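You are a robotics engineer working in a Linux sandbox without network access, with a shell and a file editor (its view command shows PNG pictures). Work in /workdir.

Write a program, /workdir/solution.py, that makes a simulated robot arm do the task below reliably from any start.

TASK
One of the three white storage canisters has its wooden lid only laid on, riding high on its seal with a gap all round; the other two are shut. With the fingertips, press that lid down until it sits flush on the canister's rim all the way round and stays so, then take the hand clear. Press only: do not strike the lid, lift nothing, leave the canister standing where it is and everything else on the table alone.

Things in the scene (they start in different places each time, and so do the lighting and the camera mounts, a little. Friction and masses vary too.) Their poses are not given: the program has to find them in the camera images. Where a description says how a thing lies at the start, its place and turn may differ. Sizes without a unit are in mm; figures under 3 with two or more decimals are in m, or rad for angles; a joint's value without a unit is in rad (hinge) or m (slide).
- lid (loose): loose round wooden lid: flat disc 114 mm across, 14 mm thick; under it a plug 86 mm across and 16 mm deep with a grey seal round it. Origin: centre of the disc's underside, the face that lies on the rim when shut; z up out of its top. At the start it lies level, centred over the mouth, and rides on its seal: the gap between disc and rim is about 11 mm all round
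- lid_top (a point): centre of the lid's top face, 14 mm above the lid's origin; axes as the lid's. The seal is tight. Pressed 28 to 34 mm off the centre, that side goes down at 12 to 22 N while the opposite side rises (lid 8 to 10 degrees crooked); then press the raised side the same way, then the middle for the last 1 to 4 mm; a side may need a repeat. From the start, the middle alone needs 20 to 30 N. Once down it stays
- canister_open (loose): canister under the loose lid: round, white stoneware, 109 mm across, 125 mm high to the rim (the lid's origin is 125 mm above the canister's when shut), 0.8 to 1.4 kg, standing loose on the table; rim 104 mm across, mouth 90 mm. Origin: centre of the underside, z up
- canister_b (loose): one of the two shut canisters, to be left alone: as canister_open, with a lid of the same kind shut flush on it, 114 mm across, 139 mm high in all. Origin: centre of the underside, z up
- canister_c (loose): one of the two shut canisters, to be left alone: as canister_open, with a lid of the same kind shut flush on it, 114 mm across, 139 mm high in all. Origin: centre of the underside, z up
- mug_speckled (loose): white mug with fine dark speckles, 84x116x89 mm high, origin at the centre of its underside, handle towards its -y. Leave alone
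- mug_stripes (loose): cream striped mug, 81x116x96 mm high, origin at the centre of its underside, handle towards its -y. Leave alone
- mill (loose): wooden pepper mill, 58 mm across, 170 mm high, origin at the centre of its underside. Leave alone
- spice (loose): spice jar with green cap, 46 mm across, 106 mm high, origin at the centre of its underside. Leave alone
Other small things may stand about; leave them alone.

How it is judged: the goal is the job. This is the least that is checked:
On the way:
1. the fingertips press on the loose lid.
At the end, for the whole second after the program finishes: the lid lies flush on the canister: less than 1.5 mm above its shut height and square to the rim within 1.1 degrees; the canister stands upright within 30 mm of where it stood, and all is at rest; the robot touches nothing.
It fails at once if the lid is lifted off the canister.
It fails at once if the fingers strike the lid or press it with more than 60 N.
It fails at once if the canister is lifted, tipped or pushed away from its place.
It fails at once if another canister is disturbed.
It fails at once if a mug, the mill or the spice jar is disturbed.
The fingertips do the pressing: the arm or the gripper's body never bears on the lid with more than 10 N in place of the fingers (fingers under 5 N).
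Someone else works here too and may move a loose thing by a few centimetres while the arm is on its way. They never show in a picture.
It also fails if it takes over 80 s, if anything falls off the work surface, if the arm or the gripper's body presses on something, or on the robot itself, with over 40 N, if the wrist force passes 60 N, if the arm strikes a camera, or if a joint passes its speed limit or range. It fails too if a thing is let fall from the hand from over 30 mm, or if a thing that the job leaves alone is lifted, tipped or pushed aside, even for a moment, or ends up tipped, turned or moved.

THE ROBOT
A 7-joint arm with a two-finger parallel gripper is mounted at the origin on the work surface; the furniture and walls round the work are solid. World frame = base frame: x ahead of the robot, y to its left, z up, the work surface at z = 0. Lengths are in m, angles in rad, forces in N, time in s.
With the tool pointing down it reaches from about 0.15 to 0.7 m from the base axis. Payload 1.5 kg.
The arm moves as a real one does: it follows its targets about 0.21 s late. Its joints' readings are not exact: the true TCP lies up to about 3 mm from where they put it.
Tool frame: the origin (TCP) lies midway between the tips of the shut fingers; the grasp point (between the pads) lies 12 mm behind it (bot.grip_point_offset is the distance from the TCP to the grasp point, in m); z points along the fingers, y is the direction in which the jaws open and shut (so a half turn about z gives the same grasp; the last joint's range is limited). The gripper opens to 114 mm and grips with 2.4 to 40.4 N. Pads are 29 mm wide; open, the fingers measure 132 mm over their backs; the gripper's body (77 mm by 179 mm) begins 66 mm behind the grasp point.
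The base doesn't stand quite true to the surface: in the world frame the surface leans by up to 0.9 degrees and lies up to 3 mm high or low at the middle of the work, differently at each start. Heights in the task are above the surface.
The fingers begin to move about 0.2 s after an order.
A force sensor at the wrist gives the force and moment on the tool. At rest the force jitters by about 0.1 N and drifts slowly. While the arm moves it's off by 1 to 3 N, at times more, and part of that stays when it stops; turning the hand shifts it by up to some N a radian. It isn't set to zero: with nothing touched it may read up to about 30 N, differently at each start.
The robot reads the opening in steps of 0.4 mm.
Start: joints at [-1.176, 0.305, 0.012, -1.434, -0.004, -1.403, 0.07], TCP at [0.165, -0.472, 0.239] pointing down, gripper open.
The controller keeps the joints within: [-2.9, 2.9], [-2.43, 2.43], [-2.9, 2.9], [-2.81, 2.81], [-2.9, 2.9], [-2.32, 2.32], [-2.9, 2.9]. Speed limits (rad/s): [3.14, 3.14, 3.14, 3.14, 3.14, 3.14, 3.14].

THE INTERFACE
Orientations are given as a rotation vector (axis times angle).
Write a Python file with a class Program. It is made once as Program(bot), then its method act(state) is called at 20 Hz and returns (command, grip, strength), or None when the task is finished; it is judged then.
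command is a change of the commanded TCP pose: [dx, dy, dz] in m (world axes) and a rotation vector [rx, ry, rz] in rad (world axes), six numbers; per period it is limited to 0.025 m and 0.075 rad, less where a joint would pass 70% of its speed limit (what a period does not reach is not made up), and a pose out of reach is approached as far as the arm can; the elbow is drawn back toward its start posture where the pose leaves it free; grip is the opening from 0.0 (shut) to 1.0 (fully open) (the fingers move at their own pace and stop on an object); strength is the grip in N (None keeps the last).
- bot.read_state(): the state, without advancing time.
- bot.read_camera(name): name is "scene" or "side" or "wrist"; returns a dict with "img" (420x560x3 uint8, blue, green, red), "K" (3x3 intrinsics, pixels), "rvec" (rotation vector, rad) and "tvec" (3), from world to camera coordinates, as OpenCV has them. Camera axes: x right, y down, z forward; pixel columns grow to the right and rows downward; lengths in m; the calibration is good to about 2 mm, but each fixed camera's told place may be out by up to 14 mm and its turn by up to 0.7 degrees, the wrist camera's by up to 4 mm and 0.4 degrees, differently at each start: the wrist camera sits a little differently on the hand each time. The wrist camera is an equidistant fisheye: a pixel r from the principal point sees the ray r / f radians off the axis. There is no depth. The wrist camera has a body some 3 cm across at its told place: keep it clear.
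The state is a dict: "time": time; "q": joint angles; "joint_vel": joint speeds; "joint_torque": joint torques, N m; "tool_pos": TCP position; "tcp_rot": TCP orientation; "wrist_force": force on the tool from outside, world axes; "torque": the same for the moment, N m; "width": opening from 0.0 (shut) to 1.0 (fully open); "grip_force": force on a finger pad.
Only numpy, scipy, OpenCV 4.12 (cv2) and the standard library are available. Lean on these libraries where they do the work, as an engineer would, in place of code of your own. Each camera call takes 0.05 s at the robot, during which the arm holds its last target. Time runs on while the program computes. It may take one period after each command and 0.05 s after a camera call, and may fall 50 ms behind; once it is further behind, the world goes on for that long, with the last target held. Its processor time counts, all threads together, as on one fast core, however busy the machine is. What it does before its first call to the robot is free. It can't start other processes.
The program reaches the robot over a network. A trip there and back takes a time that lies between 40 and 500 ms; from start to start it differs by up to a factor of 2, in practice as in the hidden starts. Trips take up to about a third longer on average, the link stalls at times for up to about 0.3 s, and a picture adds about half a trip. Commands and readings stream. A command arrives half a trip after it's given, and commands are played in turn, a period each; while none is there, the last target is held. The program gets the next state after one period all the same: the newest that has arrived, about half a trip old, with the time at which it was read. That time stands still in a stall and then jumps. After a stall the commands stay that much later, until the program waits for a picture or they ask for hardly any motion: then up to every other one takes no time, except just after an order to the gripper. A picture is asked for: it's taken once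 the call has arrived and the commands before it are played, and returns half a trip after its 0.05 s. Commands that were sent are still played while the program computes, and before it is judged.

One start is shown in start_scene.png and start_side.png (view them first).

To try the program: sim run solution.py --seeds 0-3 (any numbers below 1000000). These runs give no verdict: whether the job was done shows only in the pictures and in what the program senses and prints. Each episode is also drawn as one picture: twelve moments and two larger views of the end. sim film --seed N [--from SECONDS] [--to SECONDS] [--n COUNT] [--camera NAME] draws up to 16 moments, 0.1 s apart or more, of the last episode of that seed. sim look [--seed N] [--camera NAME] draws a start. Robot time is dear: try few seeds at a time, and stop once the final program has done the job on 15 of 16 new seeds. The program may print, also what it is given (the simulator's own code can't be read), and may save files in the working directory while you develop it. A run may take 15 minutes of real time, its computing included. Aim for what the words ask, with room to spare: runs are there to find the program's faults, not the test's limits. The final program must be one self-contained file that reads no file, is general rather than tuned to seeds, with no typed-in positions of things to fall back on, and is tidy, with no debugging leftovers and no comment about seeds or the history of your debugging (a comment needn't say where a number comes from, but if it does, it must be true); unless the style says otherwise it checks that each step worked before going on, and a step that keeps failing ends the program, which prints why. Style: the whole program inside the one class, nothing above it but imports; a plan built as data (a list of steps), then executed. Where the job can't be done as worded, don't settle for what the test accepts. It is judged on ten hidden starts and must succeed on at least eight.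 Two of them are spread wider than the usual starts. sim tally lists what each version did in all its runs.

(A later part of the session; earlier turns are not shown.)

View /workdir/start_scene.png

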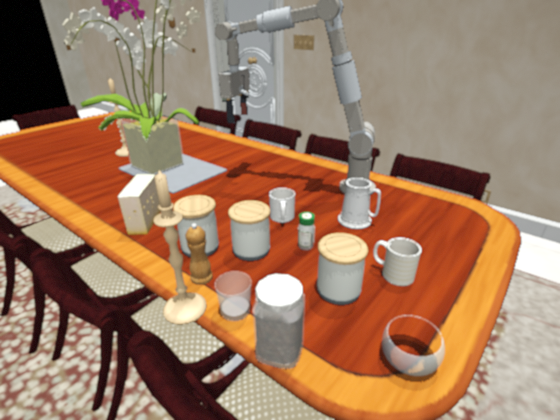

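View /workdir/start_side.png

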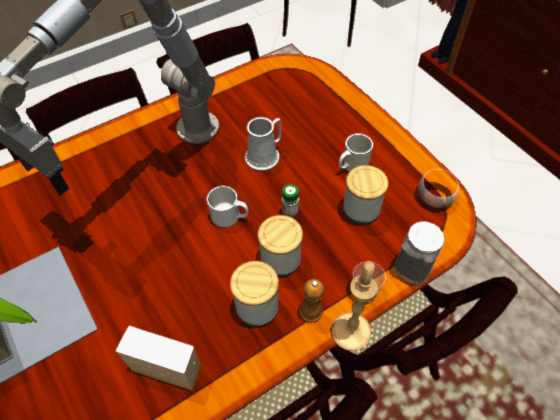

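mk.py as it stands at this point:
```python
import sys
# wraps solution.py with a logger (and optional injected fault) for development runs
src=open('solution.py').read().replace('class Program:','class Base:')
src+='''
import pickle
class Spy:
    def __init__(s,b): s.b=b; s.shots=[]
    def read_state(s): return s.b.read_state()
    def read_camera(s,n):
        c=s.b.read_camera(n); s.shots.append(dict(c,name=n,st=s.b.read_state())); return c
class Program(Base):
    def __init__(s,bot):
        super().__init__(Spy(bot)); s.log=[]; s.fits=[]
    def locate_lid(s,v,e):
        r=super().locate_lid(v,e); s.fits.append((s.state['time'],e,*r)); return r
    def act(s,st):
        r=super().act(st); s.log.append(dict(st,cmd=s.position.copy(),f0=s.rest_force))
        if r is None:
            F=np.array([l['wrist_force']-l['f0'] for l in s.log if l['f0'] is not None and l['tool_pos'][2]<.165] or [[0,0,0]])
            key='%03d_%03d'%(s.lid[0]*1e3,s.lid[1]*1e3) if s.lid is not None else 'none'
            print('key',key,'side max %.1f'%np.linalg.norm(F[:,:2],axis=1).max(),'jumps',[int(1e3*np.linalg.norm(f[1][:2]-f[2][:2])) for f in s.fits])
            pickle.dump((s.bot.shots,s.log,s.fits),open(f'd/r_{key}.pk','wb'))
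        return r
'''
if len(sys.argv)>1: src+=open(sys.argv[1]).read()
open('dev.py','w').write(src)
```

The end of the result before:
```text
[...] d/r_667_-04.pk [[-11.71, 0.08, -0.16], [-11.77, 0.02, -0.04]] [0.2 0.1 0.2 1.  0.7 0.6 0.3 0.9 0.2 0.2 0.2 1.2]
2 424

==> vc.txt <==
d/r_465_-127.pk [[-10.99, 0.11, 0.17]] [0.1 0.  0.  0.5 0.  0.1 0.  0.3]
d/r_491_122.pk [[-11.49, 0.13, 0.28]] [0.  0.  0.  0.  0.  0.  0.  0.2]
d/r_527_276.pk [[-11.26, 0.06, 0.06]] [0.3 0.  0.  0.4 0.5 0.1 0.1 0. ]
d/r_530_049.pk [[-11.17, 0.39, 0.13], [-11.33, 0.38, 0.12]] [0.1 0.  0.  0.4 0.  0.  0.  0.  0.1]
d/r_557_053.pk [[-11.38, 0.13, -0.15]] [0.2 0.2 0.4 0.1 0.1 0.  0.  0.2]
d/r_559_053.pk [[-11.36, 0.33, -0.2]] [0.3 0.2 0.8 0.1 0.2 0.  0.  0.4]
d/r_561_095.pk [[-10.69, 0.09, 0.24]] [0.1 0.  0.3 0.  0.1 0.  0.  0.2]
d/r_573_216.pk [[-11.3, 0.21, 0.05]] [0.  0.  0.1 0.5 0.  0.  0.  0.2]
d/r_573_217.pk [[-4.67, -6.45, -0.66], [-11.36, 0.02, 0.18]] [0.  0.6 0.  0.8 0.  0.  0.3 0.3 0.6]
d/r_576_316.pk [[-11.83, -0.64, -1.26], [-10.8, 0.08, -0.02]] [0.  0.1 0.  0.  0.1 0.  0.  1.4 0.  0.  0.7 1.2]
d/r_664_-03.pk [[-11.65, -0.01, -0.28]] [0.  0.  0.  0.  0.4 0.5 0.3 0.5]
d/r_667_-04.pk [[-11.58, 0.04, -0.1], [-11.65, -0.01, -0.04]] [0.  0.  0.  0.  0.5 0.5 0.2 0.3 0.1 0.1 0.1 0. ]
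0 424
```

```bash
cd /workdir; cp va.py solution.py; cat > inj_move.py <<'E'
Logged=Program
class Program(Logged):
    def record_lid(s):
        yield from super().record_lid(); s.lid=s.lid+[-.03,.03,0]
E
python3 mk.py inj_move.py; sim run dev.py --seeds 103-103; sim run solution.py --seeds 200-207 | grep -v drawn
```

```text
seed 103: ran (38.21 s, 0.38 s of it while the program computed)
  peaks (forces smoothed over 0.04 s; joint_speed as a share of its limit): {'wrist_N': 31.96, 'joint_speed': 0.44}
  printed:
    Lid heights [134.6 134.4 145.1] mm, misfits [ 25.5 119.    1.3]
    Pressed with 31 N
    Checked: the lid is 11.6 mm down and 0.5 degrees off square
    Done: the lid is flush and the hand is clear.
    key 576_316 side max 4.5 jumps [13, 15, 30, 1, 41, 0, 0, 2]
seed 103 drawn, picture: /workdir/pics/film_34_103.png
1 run
seed 200: ran (38.93 s, 0.28 s of it while the program computed)
  peaks (forces smoothed over 0.04 s; joint_speed as a share of its limit): {'wrist_N': 32.2, 'joint_speed': 0.46}
  printed:
    Lid heights [138.5 149.8 136.8] mm, misfits [142.4   0.9 147.1]
    Pressed with 32 N
    Checked: the lid is 11.6 mm down and 0.3 degrees off square
    Done: the lid is flush and the hand is clear.
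seed 201: ran (35.28 s, 0.18 s of it while the program computed)
  peaks (forces smoothed over 0.04 s; joint_speed as a share of its limit): {'wrist_N': 31.6, 'joint_speed': 0.41}
  printed:
    Lid heights [143.  133.5 135.1] mm, misfits [  2.7 183.6  33.5]
    Pressed with 31 N
    Checked: the lid is 10.5 mm down and 0.2 degrees off square
    Done: the lid is flush and the hand is clear.
seed 202: ran (36.5 s, 0.11 s of it while the program computed)
  peaks (forces smoothed over 0.04 s; joint_speed as a share of its limit): {'wrist_N': 32.39, 'joint_speed': 0.39}
  printed:
    Lid heights [144.1 134.  134.7] mm, misfits [  1.7 164.   20. ]
    Pressed with 32 N
    Checked: the lid is 10.9 mm down and 0.4 degrees off square
    Done: the lid is flush and the hand is clear.
seed 203: ran (35.93 s, 0.17 s of it while the program computed)
  peaks (forces smoothed over 0.04 s; joint_speed as a share of its limit): {'wrist_N': 31.71, 'joint_speed': 0.41}
  printed:
    Lid heights [147.4 135.2 133.9] mm, misfits [  1.7 125.8  75.3]
    Pressed with 32 N
    Checked: the lid is 11.8 mm down and 0.1 degrees off square
    Done: the lid is flush and the hand is clear.
seed 204: ran (33.34 s, 0.29 s of it while the program computed)
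  peaks (forces smoothed over 0.04 s; joint_speed as a share of its limit): {'wrist_N': 32.39, 'joint_speed': 0.35}
  printed:
    Lid heights [148.3 137.8 138.9] mm, misfits [  0.4 147.   32.1]
    Pressed with 32 N
    Checked: the lid is 11.3 mm down and 0.8 degrees off square
    Done: the lid is flush and the hand is clear.
seed 205: ran (37.73 s, 0.13 s of it while the program computed)
  peaks (forces smoothed over 0.04 s; joint_speed as a share of its limit): {'wrist_N': 31.59, 'joint_speed': 0.45}
  printed:
    Lid heights [138.1 138.8 150.3] mm, misfits [2.850e+01 1.464e+02 1.000e-01]
    Pressed with 31 N
    Checked: the lid is 11.4 mm down and 0.2 degrees off square
    Done: the lid is flush and the hand is clear.
seed 206: ran (37.48 s, 0.18 s of it while the program computed)
  peaks (forces smoothed over 0.04 s; joint_speed as a share of its limit): {'wrist_N': 31.94, 'joint_speed': 0.41}
  printed:
    Lid heights [145.2 134.4 134. ] mm, misfits [  1.5 162.2  25.8]
    Pressed with 32 N
    Checked: the lid is 11.3 mm down and 0.1 degrees off square
    Done: the lid is flush and the hand is clear.
seed 207: ran (35.68 s, 0.2 s of it while the program computed)
  peaks (forces smoothed over 0.04 s; joint_speed as a share of its limit): {'wrist_N': 31.95, 'joint_speed': 0.42}
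  printed:
    Lid heights [138.6 139.5 149.5] mm, misfits [ 47.4 172.9   0.5]
    Pressed with 32 N
    Checked: the lid is 10.9 mm down and 0.2 degrees off square
    Done: the lid is flush and the hand is clear.
8 run
```

```bash
cd /workdir; sim run solution.py --seeds 208-215; sim tally
```

```text
seed 208: ran (36.13 s, 0.25 s of it while the program computed)
  peaks (forces smoothed over 0.04 s; joint_speed as a share of its limit): {'wrist_N': 32.23, 'joint_speed': 0.39}
  printed:
    Lid heights [149.5 139.7 141.5] mm, misfits [  0.7 127.1  23.8]
    Pressed with 32 N
    Checked: the lid is 11.0 mm down and 0.1 degrees off square
    Done: the lid is flush and the hand is clear.
seed 209: ran (34.11 s, 0.24 s of it while the program computed)
  peaks (forces smoothed over 0.04 s; joint_speed as a share of its limit): {'wrist_N': 32.94, 'joint_speed': 0.35}
  printed:
    Lid heights [140.9 140.4 152.6] mm, misfits [ 35.8 143.2   0.6]
    Pressed with 33 N
    Checked: the lid is 11.6 mm down and 0.2 degrees off square
    Done: the lid is flush and the hand is clear.
seed 210: ran (42.57 s, 0.24 s of it while the program computed)
  peaks (forces smoothed over 0.04 s; joint_speed as a share of its limit): {'wrist_N': 31.51, 'joint_speed': 0.58}
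  printed:
    Lid heights [149.2 136.2 134.7] mm, misfits [  1.1 174.3  35.8]
    Pressed with 31 N
    Checked: the lid is 11.4 mm down and 0.2 degrees off square
    Done: the lid is flush and the hand is clear.
seed 211: ran (33.37 s, 0.28 s of it while the program computed)
  peaks (forces smoothed over 0.04 s; joint_speed as a share of its limit): {'wrist_N': 32.62, 'joint_speed': 0.36}
  printed:
    Lid heights [134.9 147.3 137.4] mm, misfits [195.5   1.1 172.8]
    Pressed with 32 N
    Checked: the lid is 11.0 mm down and 0.4 degrees off square
    Done: the lid is flush and the hand is clear.
seed 212: ran (35.28 s, 0.18 s of it while the program computed)
  peaks (forces smoothed over 0.04 s; joint_speed as a share of its limit): {'wrist_N': 31.85, 'joint_speed': 0.38}
  printed:
    Lid heights [152.8 142.2 141.2] mm, misfits [  0.9 131.6  33.9]
    Pressed with 32 N
    Checked: the lid is 11.2 mm down and 0.2 degrees off square
    Done: the lid is flush and the hand is clear.
seed 213: ran (32.99 s, 0.24 s of it while the program computed)
  peaks (forces smoothed over 0.04 s; joint_speed as a share of its limit): {'wrist_N': 33.13, 'joint_speed': 0.33}
  printed:
    Lid heights [138.9 139.  149.8] mm, misfits [ 41.1 173.5   0. ]
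    Pressed with 33 N
    Checked: the lid is 11.9 mm down and 0.4 degrees off square
    Done: the lid is flush and the hand is clear.
seed 214: ran (33.01 s, 0.28 s of it while the program computed)
  peaks (forces smoothed over 0.04 s; joint_speed as a share of its limit): {'wrist_N': 32.27, 'joint_speed': 0.35}
  printed:
    Lid heights [135.4 136.9 149.5] mm, misfits [ 62.9 180.5   1.2]
    Pressed with 32 N
    Checked: the lid is 11.0 mm down and 0.5 degrees off square
    Done: the lid is flush and the hand is clear.
seed 215: ran (36.49 s, 0.14 s of it while the program computed)
  peaks (forces smoothed over 0.04 s; joint_speed as a share of its limit): {'wrist_N': 32.68, 'joint_speed': 0.41}
  printed:
    Lid heights [136.2 145.9 133.1] mm, misfits [197.    1.8 189.8]
    Pressed with 32 N
    Checked: the lid is 11.6 mm down and 0.4 degrees off square
    Done: the lid is flush and the hand is clear.
seed 208 drawn, picture: /workdir/pics/film_50_208.png
seed 209 drawn, picture: /workdir/pics/film_50_209.png
seed 210 drawn, picture: /workdir/pics/film_50_210.png
seed 211 drawn, picture: /workdir/pics/film_50_211.png
seed 212 drawn, picture: /workdir/pics/film_50_212.png
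seed 213 drawn, picture: /workdir/pics/film_50_213.png
seed 214 drawn, picture: /workdir/pics/film_50_214.png
seed 215 drawn, picture: /workdir/pics/film_50_215.png
8 run
version 1, probe.py: 4 runs, on seeds 0-3; peak wrist force 1 N, highest fall 0 mm, largest shift of a thing to be left alone 0 mm
version 2, probe2.py: 3 runs, on seeds 0-2; peak wrist force 2 N, highest fall 0 mm, largest shift of a thing to be left alone 0 mm
version 3, probe3.py: 3 runs, on seeds 0-2; peak wrist force 35 N, highest fall 0 mm, largest shift of a thing to be left alone 0 mm
version 4, dev.py: 4 runs, on seeds 3-6; peak wrist force 33 N, highest fall 0 mm, largest shift of a thing to be left alone 1 mm
version 5, dev.py: 4 runs, on seeds 22-23,35,38; peak wrist force 31 N, highest fall 0 mm, largest shift of a thing to be left alone 4 mm
version 6, dev.py: 2 runs, on seeds 23,38; peak wrist force 32 N, highest fall 0 mm, largest shift of a thing to be left alone 0 mm
version 7, dev.py: 2 runs, on seeds 4-5; peak wrist force 33 N, highest fall 0 mm, largest shift of a thing to be left alone 1 mm
version 8, dev.py: 2 runs, on seeds 23,38; peak wrist force 37 N, highest fall 0 mm, largest shift of a thing to be left alone 0 mm
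version 9, solution.py: 8 runs, on seeds 100-107; peak wrist force 34 N, highest fall 0 mm, largest shift of a thing to be left alone 0 mm
version 10, dev.py: 1 runs, on seeds 103; peak wrist force 37 N, highest fall 0 mm, largest shift of a thing to be left alone 0 mm
version 11, dev.py: 1 runs, on seeds 103; peak wrist force 32 N, highest fall 0 mm, largest shift of a thing to be left alone 0 mm
version 12, solution.py as it stands: 16 runs, on seeds 200-215; peak wrist force 33 N, highest fall 0 mm, largest shift of a thing to be left alone 0 mm
```

```bash
cd /workdir; cp $(ls pics/film_*_204.png | tail -1) m.png; cat solution.py; awk 'length>120' solution.py
```

View /workdir/m.png

View /workdir/pics/film_50_210.png

```text
import cv2
import numpy as np
from scipy.ndimage import gaussian_filter1d
from scipy.optimize import least_squares
from scipy.spatial.transform import Rotation


class Program:
    """Finds the canister whose lid rides high and presses that lid flush.

    A fixed camera finds the three lids. The wrist camera takes each one's height from the size of
    its outline, which tells the loose one without touching any. Two fingertips, spread either side
    of its centre so that it goes down level, press it to a set force. Slanted views from before
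    and after show whether it has gone down by the whole gap and lies square.

    Lengths are in m, angles in rad, forces in N. Steps are generators that yield one command a period.
    """

    PERIOD = 0.05
    TRIES = 3
    DEADLINE = 72.0  # s; leaves time to take the hand clear

    LID_COUNT = 3
    LID_RADIUS = 0.057
    GROOVE_RADIUS = 0.0425  # the ring cut in the lid's top
    SHUT_HEIGHT = 0.139
    GAP = 0.011
    OUTLINE_DEPTHS = (0.003, 0.012)  # below the lid's top: far and near outline of its rounded edge
    REDDEST = 0.63  # green / red of the wood; the table is redder
    PALEST_LIMITS = (0.65, 0.78, 0.92)  # blue / red of the wood, from warm light to overexposure
    SPOKES = np.array([[np.cos(angle), np.sin(angle), 0.0] for angle in np.radians(np.arange(0, 360, 2))])

    REACH = 0.75
    BASE_CLEARANCE = 0.25  # lids are sought at least this far ahead of the base
    CLEAR_HEIGHT = 0.235
    HOVER = 0.012
    FINGER_SPREAD = 0.5
    SLANT = 0.75

    TRAVEL_SPEED = 0.2
    TURN_SPEED = 0.6
    NEAR_SPEED = 0.04
    PRESS_SPEED = 0.004
    UNLOAD_SPEED = 0.01

    TOUCH_FORCE = 3.0
    PRESS_FORCES = (31.0, 36.0, 40.0)  # first press and repeats
    SIDE_FORCE_LIMIT = 12.0
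    SIDE_YIELD = 0.0003  # m/s of sideways give per N

    CENTRE_TOLERANCE = 0.002
    GAP_TOLERANCE = 0.001
    TILT_TOLERANCE = np.radians(0.8)

    class StepFailed(Exception):
        """A step's check did not pass; the message says why."""

    class View:
        """A picture with its camera model."""

        def __init__(self, shot, fisheye):
            self.image = shot["img"].astype(np.float32)
            self.matrix = np.asarray(shot["K"], float)
            self.rotation = Rotation.from_rotvec(np.ravel(shot["rvec"])).as_matrix()
            self.origin = -self.rotation.T @ np.ravel(shot["tvec"])
            self.fisheye = fisheye

        def colours(self, points):
            """The colours seen at a 2-D grid of world points; black outside the picture."""
            local = (points - self.origin) @ self.rotation.T
            off_axis = np.linalg.norm(local[..., :2], axis=-1, keepdims=True) + 1e-12
            depth = local[..., 2:]
            scale = np.arctan2(off_axis, depth) / off_axis if self.fisheye else 1 / depth
            pixels = local[..., :2] * scale * np.diag(self.matrix)[:2] + self.matrix[:2, 2]
            return cv2.remap(self.image, pixels.astype(np.float32), None, cv2.INTER_CUBIC)

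    def __init__(self, bot):
        self.bot = bot
        self.state = None
        self.position = None  # commanded TCP pose
        self.orientation = None
        self.rest_force = None  # wrist reading with nothing touched

        self.places = []  # rough (x, y) of every lid
        self.lid = None  # centre of the loose lid's top
        self.reference = None  # its height and lean before any press
        self.crooked = np.zeros(2)  # its normal's (x, y) lean since then
        self.presses = 0

        # Each row: the step, and the step to go back to if its check fails.
        self.plan = [
            (self.find_lids, self.find_lids),
            (self.pick_loose_lid, self.pick_loose_lid),
            (self.record_lid, self.record_lid),
            (self.centre_over_lid, self.centre_over_lid),
            (self.touch_lid, self.centre_over_lid),
            (self.press_lid, self.centre_over_lid),
            (self.take_hand_clear, self.take_hand_clear),
            (self.check_flush, self.centre_over_lid),
        ]
        self.commands = self.execute()

    def act(self, state):
        self.state = state
        command = next(self.commands, None)
        return None if command is None else (command, self.FINGER_SPREAD, None)

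    def execute(self):
        self.adopt_measured_pose()
        steps = [step for step, _ in self.plan]
        failures = [0] * len(steps)
        index = 0
        while index < len(steps):
            step, fallback = self.plan[index]
            try:
                for command in step():
                    yield command
                    if self.state["time"] > self.DEADLINE:
                        raise self.StepFailed("out of time")
                index += 1
            except self.StepFailed as reason:
                failures[index] += 1
                print(f"{step.__name__} failed: {reason}")
                yield from self.rise()
                if failures[index] >= self.TRIES or self.state["time"] > self.DEADLINE:
                    print(f"Giving up at {step.__name__}: {reason}")
                    return
                index = steps.index(fallback)
        print("Done: the lid is flush and the hand is clear.")

    # Steps

    def find_lids(self):
        for camera in ("side", "scene"):
            yield from self.hold(1)
            view = self.View(self.bot.read_camera(camera), fisheye=False)
            discs = self.find_discs(view, np.zeros(2), self.REACH, self.SHUT_HEIGHT + self.GAP / 2)
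            discs = [disc for disc in discs if disc[0] > self.BASE_CLEARANCE]
            if len(discs) >= self.LID_COUNT:
                self.places = sorted(discs[:self.LID_COUNT], key=self.bearing)
                return
        raise self.StepFailed("neither fixed camera shows three lids")

    def pick_loose_lid(self):
        tops = []
        for place in self.places:
            top = np.append(place, self.SHUT_HEIGHT + self.GAP / 2)
            top, _ = yield from self.measure_lid(top, self.overhead_pose, 0.035)
            if any(np.linalg.norm(top - other) < 1.5 * self.LID_RADIUS for other in tops):
                raise self.StepFailed("the same lid was measured twice")
            tops.append(top)
        tops = np.array(tops)
        self.places = tops[:, :2]

        # Try each lid as the raised one, allowing for a common offset, the table's lean and noise.
        spread = self.places - self.places.mean(axis=0)
        covariance = 0.004 ** 2 + 0.008 ** 2 * spread @ spread.T + 0.001 ** 2 * np.eye(len(tops))
        errors = tops[:, 2] - self.SHUT_HEIGHT - self.GAP * np.eye(len(tops))
        misfits = np.array([error @ np.linalg.solve(covariance, error) for error in errors])
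        best, second = np.argsort(misfits)[:2]
        print(f"Lid heights {np.round(tops[:, 2] * 1000, 1)} mm, misfits {np.round(misfits, 1)}")
        if misfits[second] - misfits[best] < 2.0:
            raise self.StepFailed("no lid stands clearly above the others")
        self.lid = tops[best]

    def record_lid(self):
        self.lid, lean = yield from self.measure_lid(self.lid, self.slanted_pose, 0.01)
        self.reference = (self.lid[2], lean)

    def centre_over_lid(self):
        position, orientation = self.pressing_pose(self.lid)
        yield from self.move([*position[:2], self.CLEAR_HEIGHT], orientation)
        self.lid, _ = yield from self.look_at_lid(self.lid)
        for _ in range(4):
            position, orientation = self.pressing_pose(self.lid)
            yield from self.move(position, orientation, self.NEAR_SPEED)
            self.lid, _ = yield from self.look_at_lid(self.lid)
            if self.off_centre() < self.CENTRE_TOLERANCE:
                return
        raise self.StepFailed(f"the hand stays {self.off_centre() * 1000:.0f} mm off the lid's centre")

    def touch_lid(self):
        readings = []
        for _ in range(5):
            yield from self.hold(1)
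            readings.append(self.state["wrist_force"])
        self.rest_force = np.mean(readings, axis=0)
        yield from self.push(self.TOUCH_FORCE, self.lid[2] - 0.008, lambda force: self.PRESS_SPEED)
        view = self.View(self.bot.read_camera("wrist"), fisheye=True)
        self.lid, _ = self.locate_lid(view, self.lid)
        if self.off_centre() > 3 * self.CENTRE_TOLERANCE:
            raise self.StepFailed("the lid is no longer centred under the fingers")

    def press_lid(self):
        goal = self.PRESS_FORCES[min(self.presses, len(self.PRESS_FORCES) - 1)]
        self.presses += 1

        def speed(force):
            return np.clip(0.0003 * (goal - force), 0.0015, self.PRESS_SPEED)

        yield from self.push(goal, self.lid[2] - self.GAP - 0.008, speed)
        yield from self.hold(10)
        print(f"Pressed with {self.contact_force()[2]:.0f} N")

    def take_hand_clear(self):
        yield from self.rise()
        yield from self.settle()
        if self.state["tool_pos"][2] < self.CLEAR_HEIGHT - 0.02:
            self.adopt_measured_pose()
            raise self.StepFailed("the hand did not rise")

    def check_flush(self):
        self.lid, lean = yield from self.measure_lid(self.lid, self.slanted_pose, 0.01)
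        height, level = self.reference
        drop = height - self.lid[2]
        self.crooked = lean - level
        tilt = np.linalg.norm(self.crooked)
        finding = f"the lid is {drop * 1000:.1f} mm down and {np.degrees(tilt):.1f} degrees off square"
        if drop < self.GAP - self.GAP_TOLERANCE or tilt > self.TILT_TOLERANCE:
            raise self.StepFailed(finding)
        print(f"Checked: {finding}")

    # Poses

    @staticmethod
    def bearing(point):
        return np.arctan2(point[1], point[0])

    @staticmethod
    def hand_orientation(yaw, slant=0.0):
        """Fingers down with the camera on the side of yaw, then swung out that way by slant."""
        return Rotation.from_euler("ZYX", [yaw, -slant, np.pi])

    def viewing_pose(self, lid, setback, slant):
        yaw = self.bearing(lid)
        radius = max(np.linalg.norm(lid[:2]) - setback, 0.33)
        position = [radius * np.cos(yaw), radius * np.sin(yaw), self.CLEAR_HEIGHT]
        return position, self.hand_orientation(yaw, slant)

    def overhead_pose(self, lid):
        return self.viewing_pose(lid, 0.045, 0.0)

    def slanted_pose(self, lid):
        return self.viewing_pose(lid, 0.13, self.SLANT)

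    def pressing_pose(self, lid):
        """Just above the lid's centre; on a crooked lid, turned to put one finger over the high side."""
        yaw = self.bearing(lid)
        tilt = np.linalg.norm(self.crooked)
        if tilt > self.TILT_TOLERANCE:
            yaw += (self.bearing(self.crooked) - yaw) % np.pi - np.pi / 2
        return lid + [0, 0, self.HOVER + tilt * self.LID_RADIUS], self.hand_orientation(yaw)

    def off_centre(self):
        return np.linalg.norm(self.state["tool_pos"][:2] - self.lid[:2])

    # Motion

    def adopt_measured_pose(self):
        """With the arm at rest and touching nothing, count further commands from where it is."""
        self.position = np.array(self.state["tool_pos"], float)
        self.orientation = Rotation.from_rotvec(self.state["tcp_rot"])

    def command(self, shift, turn=(0.0, 0.0, 0.0)):
        self.position = self.position + shift
        self.orientation = Rotation.from_rotvec(turn) * self.orientation
        return np.concatenate([shift, turn])

    def hold(self, periods):
        for _ in range(periods):
            yield np.zeros(6)

    def move(self, position, orientation, speed=TRAVEL_SPEED):
        """A straight move that starts and stops smoothly, at the given mean speed."""
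        shift = position - self.position
        turn = (orientation * self.orientation.inv()).as_rotvec()
        duration = max(np.linalg.norm(shift) / speed, np.linalg.norm(turn) / self.TURN_SPEED, 0.4)
        phase = np.linspace(0, 1, int(duration / self.PERIOD) + 2)
        for share in np.diff(phase ** 2 * (3 - 2 * phase)):
            yield self.command(shift * share, turn * share)

    def settle(self):
        """Wait out the link's and the arm's lag, then until fresh readings show the TCP still."""
        yield from self.hold(10)
        for _ in range(20):
            before = self.state
            yield from self.hold(3)
            moved = np.linalg.norm(self.state["tool_pos"] - before["tool_pos"])
            if moved < 0.005 * (self.state["time"] - before["time"]):
                return
        raise self.StepFailed("the arm does not come to rest")

    def rise(self):
        """Go straight up, first easing off any load so that the fingers do not drag the lid."""
        if self.state["tool_pos"][2] - self.position[2] > 0.002:
            yield from self.move(self.state["tool_pos"] + [0, 0, 0.002], self.orientation, self.UNLOAD_SPEED)
            yield from self.hold(4)
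        height = max(self.position[2], self.CLEAR_HEIGHT)
        yield from self.move([*self.position[:2], height], self.orientation, 2 * self.NEAR_SPEED)

    def contact_force(self):
        return self.state["wrist_force"] - self.rest_force

    def push(self, goal, floor, speed):
        """Go down at speed(force) until the force reaches goal, giving way to sideways forces."""
        lowest_command = floor - 0.03  # the arm is springy: under load it stays above its command
        last_time = None
        while True:
            force = self.contact_force()
            if np.linalg.norm(force[:2]) > self.SIDE_FORCE_LIMIT:
                raise self.StepFailed("the fingers push the canister sideways")
            if force[2] >= goal:
                return
            if self.state["tool_pos"][2] < floor or self.position[2] < lowest_command:
                raise self.StepFailed(f"met only {force[2]:.0f} N of the {goal:.0f} N expected")
            stalled = self.state["time"] == last_time
            last_time = self.state["time"]
            give = self.SIDE_YIELD * force[:2] if force[2] > self.TOUCH_FORCE else np.zeros(2)
            velocity = np.zeros(3) if stalled else np.append(give, -speed(force[2]))
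            yield self.command(velocity * self.PERIOD)

    # Seeing

    def measure_lid(self, lid, pose_for, tolerance):
        """Measure a lid from pose_for(lid), aiming again if it is not where it was expected."""
        for _ in range(self.TRIES):
            aim = lid[:2]
            yield from self.move(*pose_for(lid))
            lid, lean = yield from self.look_at_lid(lid)
            if np.linalg.norm(lid[:2] - aim) < tolerance:
                return lid, lean
        raise self.StepFailed("the lid does not stay in one place")

    def look_at_lid(self, expected):
        """Let the arm come to rest in free air, then locate the lid with the wrist camera."""
        yield from self.settle()
        view = self.View(self.bot.read_camera("wrist"), fisheye=True)
        self.state = self.bot.read_state()
        self.adopt_measured_pose()
        return self.locate_lid(view, expected)

    def locate_lid(self, view, expected):
        """The centre of the lid's top, from its outline, and its normal's (x, y) lean, also from its groove."""
        discs = self.find_discs(view, expected[:2], 0.1, expected[2])
        if not discs:
            raise self.StepFailed("the wrist camera shows no lid where one was expected")
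        nearest = np.append(min(discs, key=lambda disc: np.linalg.norm(disc - expected[:2])), expected[2])
        limits = self.wood_limits(view, nearest)
        starts = [(nearest, (0.012, 0.007, 0.004)), (expected, (0.004, 0.003))]
        pose, share = max((self.fit_outline(view, *start, limits) for start in starts), key=lambda fit: fit[1])
        if share < 0.4 or abs(pose[2] - self.SHUT_HEIGHT) > 0.03:
            raise self.StepFailed("the outline does not fit a lid on a canister")

        groove, on_top = pose, np.zeros(len(self.SPOKES))
        for window in (0.005, 0.003):
            groove, share = self.fit_ring(view, groove, self.GROOVE_RADIUS, on_top, window, self.line_weights)
        lean = (pose[3:] + 2 * groove[3:]) / 3 if share > 0.6 else pose[3:]
        return pose[:3], lean

    @staticmethod
    def wood_mask(colours, reddest, palest):
        """True for wood, lit or shaded: green / red over reddest, and blue / red under palest."""
        blue, green, red = np.moveaxis(colours, -1, 0)
        yellow = (red > 50) & (green > reddest * red) & (green < 1.05 * red)
        return yellow & (blue > 0.25 * red) & (blue < palest * red)

    def wood_limits(self, view, centre):
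        """The limits for wood_mask that part this lid from the table and the stoneware in this light."""
        radii = self.LID_RADIUS * np.linspace(0.2, 0.85, 6)
        colours = view.colours(centre + radii[:, None, None] * self.SPOKES)
        wood = colours[self.wood_mask(colours, self.REDDEST, self.PALEST_LIMITS[-1])]
        if len(wood) == 0:
            raise self.StepFailed("the lid's face does not show")
        blue, green, red = wood.T
        return max(np.percentile(green / red, 10) - 0.2, self.REDDEST), np.percentile(blue / red, 95) + 0.07

    def find_discs(self, view, centre, reach, height):
        """The (x, y) of lid-sized wooden discs within reach of centre at that height, best first."""
        cell = 0.002
        axis = np.arange(-reach - 1.3 * self.LID_RADIUS, reach + 1.3 * self.LID_RADIUS, cell)
        offsets = np.stack(np.meshgrid(axis, axis), axis=-1)
        colours = view.colours(np.insert(centre + offsets, 2, height, axis=-1))

        size = int(1.3 * self.LID_RADIUS / cell)
        radii = np.hypot(*np.mgrid[-size:size + 1, -size:size + 1]) * cell / self.LID_RADIUS
        face, surround = radii < 0.95, (radii > 1.08) & (radii < 1.28)
        template = face / face.sum() - 0.5 * surround / surround.sum()
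        masks = [np.float32(self.wood_mask(colours, self.REDDEST, palest)) for palest in self.PALEST_LIMITS]
        scores = np.max([cv2.filter2D(mask, -1, template) for mask in masks], axis=0)
        scores[np.linalg.norm(offsets, axis=-1) > reach] = 0

        discs = []
        while True:
            _, score, _, (column, row) = cv2.minMaxLoc(scores)
            if score < 0.55:
                return discs
            discs.append(centre + offsets[row, column])
            cv2.circle(scores, (column, row), int(1.7 * self.LID_RADIUS / cell), 0, -1)

    def fit_outline(self, view, centre, windows, limits):
        """Fit the lid's outline from a first guess of its centre, in ever narrower search windows."""
        pose = np.append(centre, [0.0, 0.0])
        for window in windows:
            near = self.SPOKES @ ((view.origin - pose[:3]) @ self.lid_axes(pose)) > self.LID_RADIUS
            depths = np.where(near, self.OUTLINE_DEPTHS[1], self.OUTLINE_DEPTHS[0])
            pose, share = self.fit_ring(view, pose, self.LID_RADIUS, depths, window,
                                        lambda colours: self.edge_weights(colours, limits))
        return pose, share

    @staticmethod
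    def lid_axes(pose):
        """A lid's pose is the centre of its top followed by its normal's (x, y) lean."""
        return Rotation.from_rotvec([-pose[4], pose[3], 0]).as_matrix()

    def fit_ring(self, view, pose, radius, depths, window, weigh):
        """Refine a lid's pose from a ring on it that weigh() marks along each spoke.

        Also gives the share of the spokes that agree with the result.
        """
        points = self.SPOKES[:, None] * (radius + np.arange(-window, window, 0.00025))[:, None]
        points[..., 2] = -depths[:, None]
        points = points @ self.lid_axes(pose).T + pose[:3]
        weights = weigh(view.colours(points))
        found = weights.sum(axis=1) > 0
        if not found.any():
            return pose, 0.0
        weights = weights[found, :, None]
        rays = (weights * points[found]).sum(axis=1) / weights.sum(axis=1) - view.origin

        def misfit_mm(trial):
            axes = self.lid_axes(trial)
            eye, local = (view.origin - trial[:3]) @ axes, rays @ axes
            hits = eye + local * ((-depths[found] - eye[2]) / local[:, 2])[:, None]
            radial = np.linalg.norm(hits[:, :2], axis=1) - radius
            return np.append(radial * 1000, 5 * trial[3:])  # a weak pull to level, for views from above

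        fit = least_squares(misfit_mm, pose, loss="cauchy", f_scale=0.4,
                            x_scale=[0.001] * 3 + [0.02] * 2, max_nfev=25)
        return fit.x, np.sum(np.abs(fit.fun[:-2]) < 0.7) / len(self.SPOKES)

    @staticmethod
    def near_peak(profiles, samples):
        return np.abs(np.arange(profiles.shape[1]) - profiles.argmax(axis=1)[:, None]) <= samples

    def edge_weights(self, colours, limits):
        """Along each spoke, the colour gradient round the place where the wood ends; zero if it does not."""
        wood = self.wood_mask(colours, *limits).astype(float)
        ending = -gaussian_filter1d(wood, 4, axis=1, order=1, mode="nearest")
        gradient = gaussian_filter1d(colours, 2, axis=1, order=1, mode="nearest")
        return (gradient ** 2).sum(axis=2) * self.near_peak(ending, 7) * (ending.max(axis=1) > 0.08)[:, None]

    def line_weights(self, colours):
        """Along each spoke, the response round the strongest thin dark line."""
        brightness = np.log(np.maximum(colours.sum(axis=2), 1))
        dip = gaussian_filter1d(brightness - brightness.mean(axis=1, keepdims=True), 2.5,
                                axis=1, order=2, mode="nearest")
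        return np.maximum(dip, 0) ** 2 * self.near_peak(dip, 4)
```

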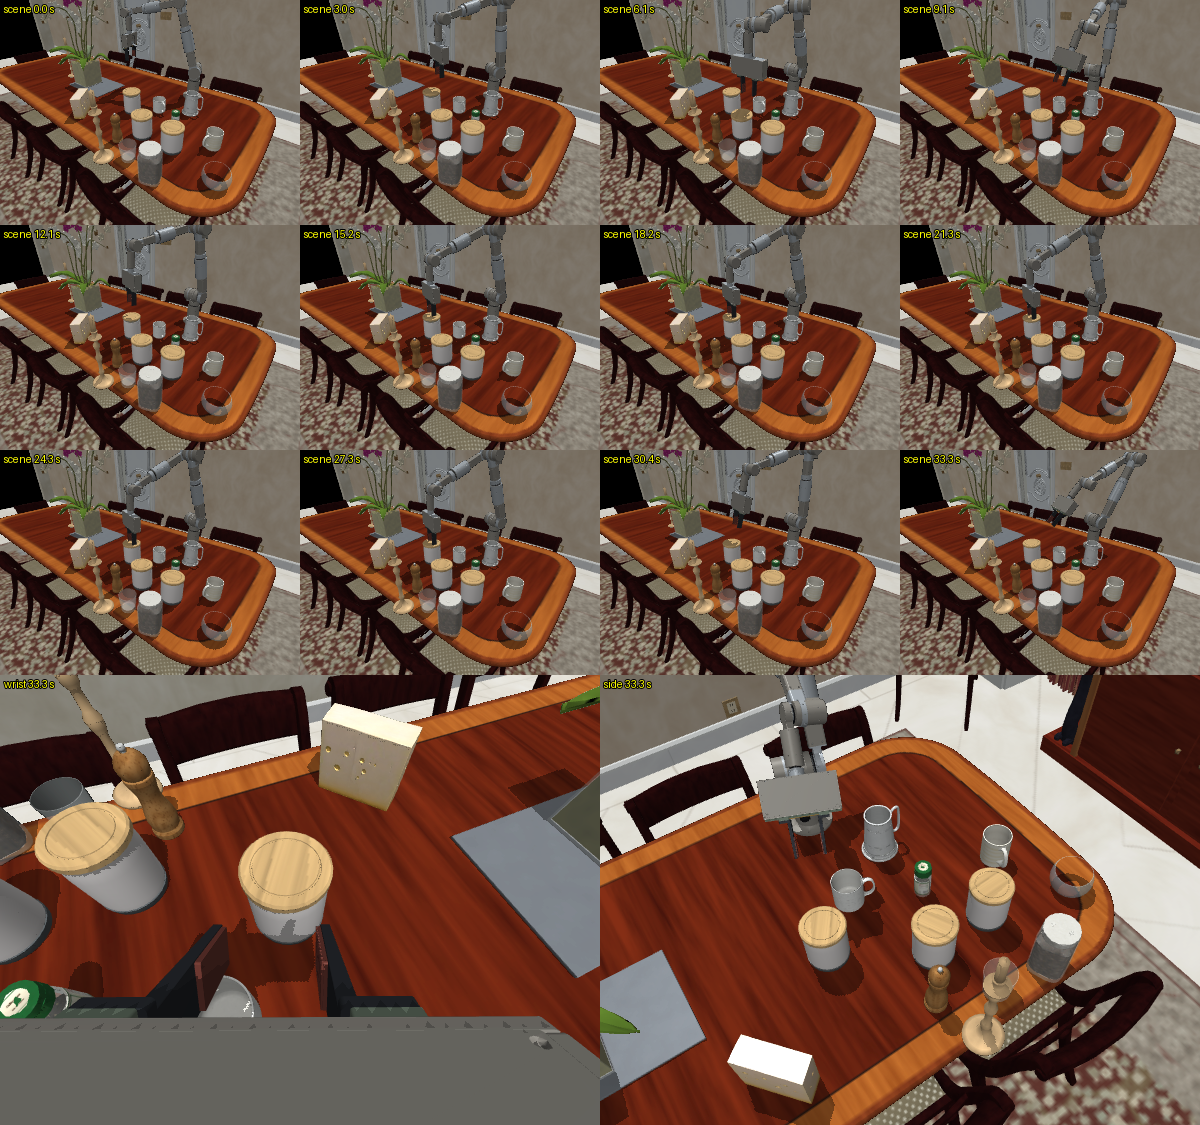

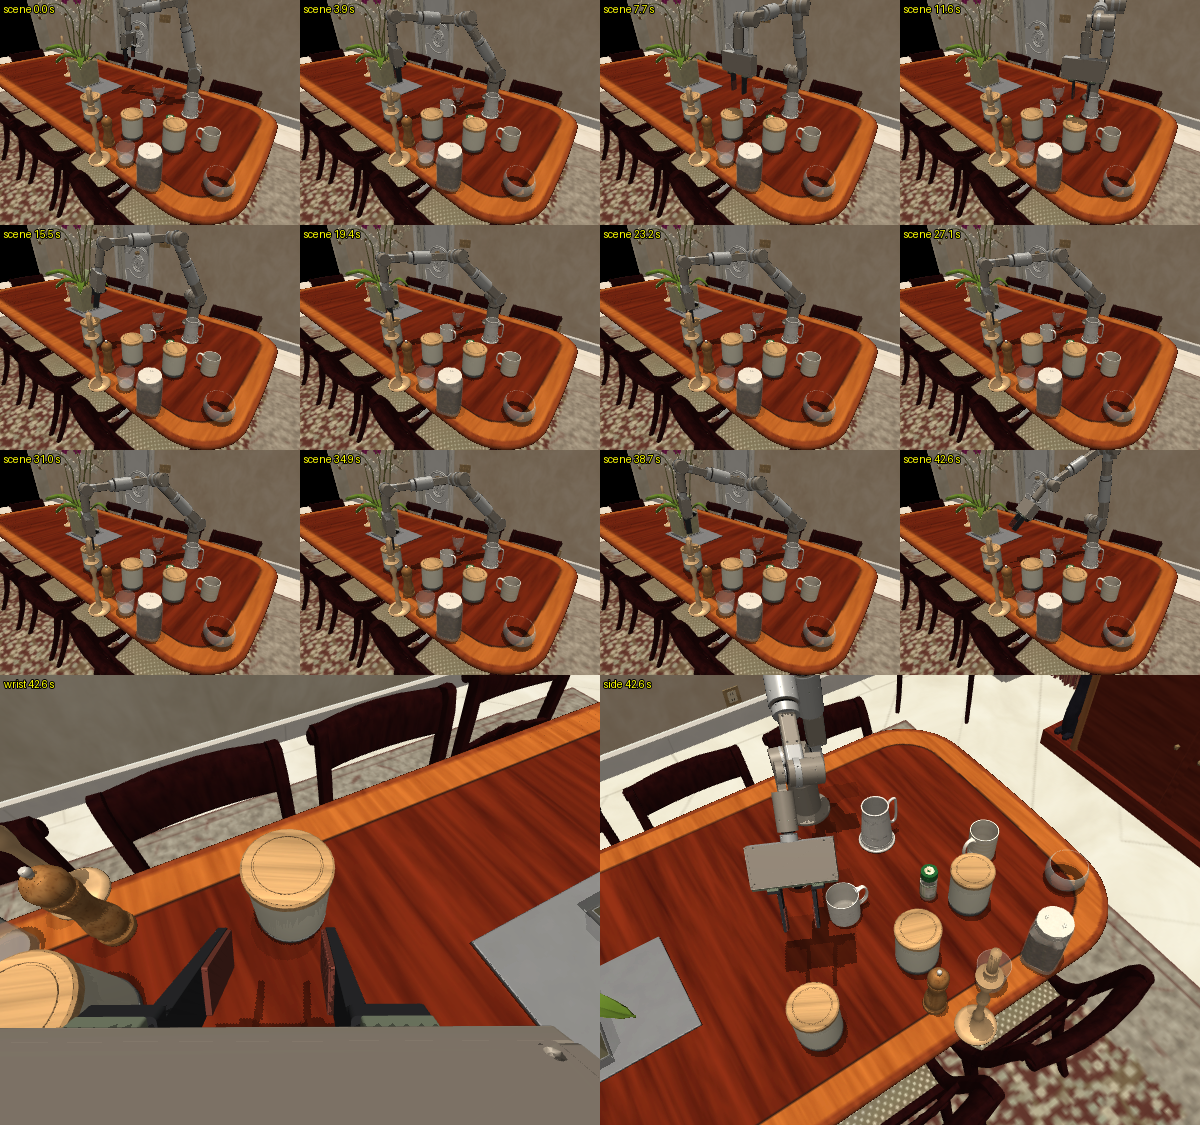

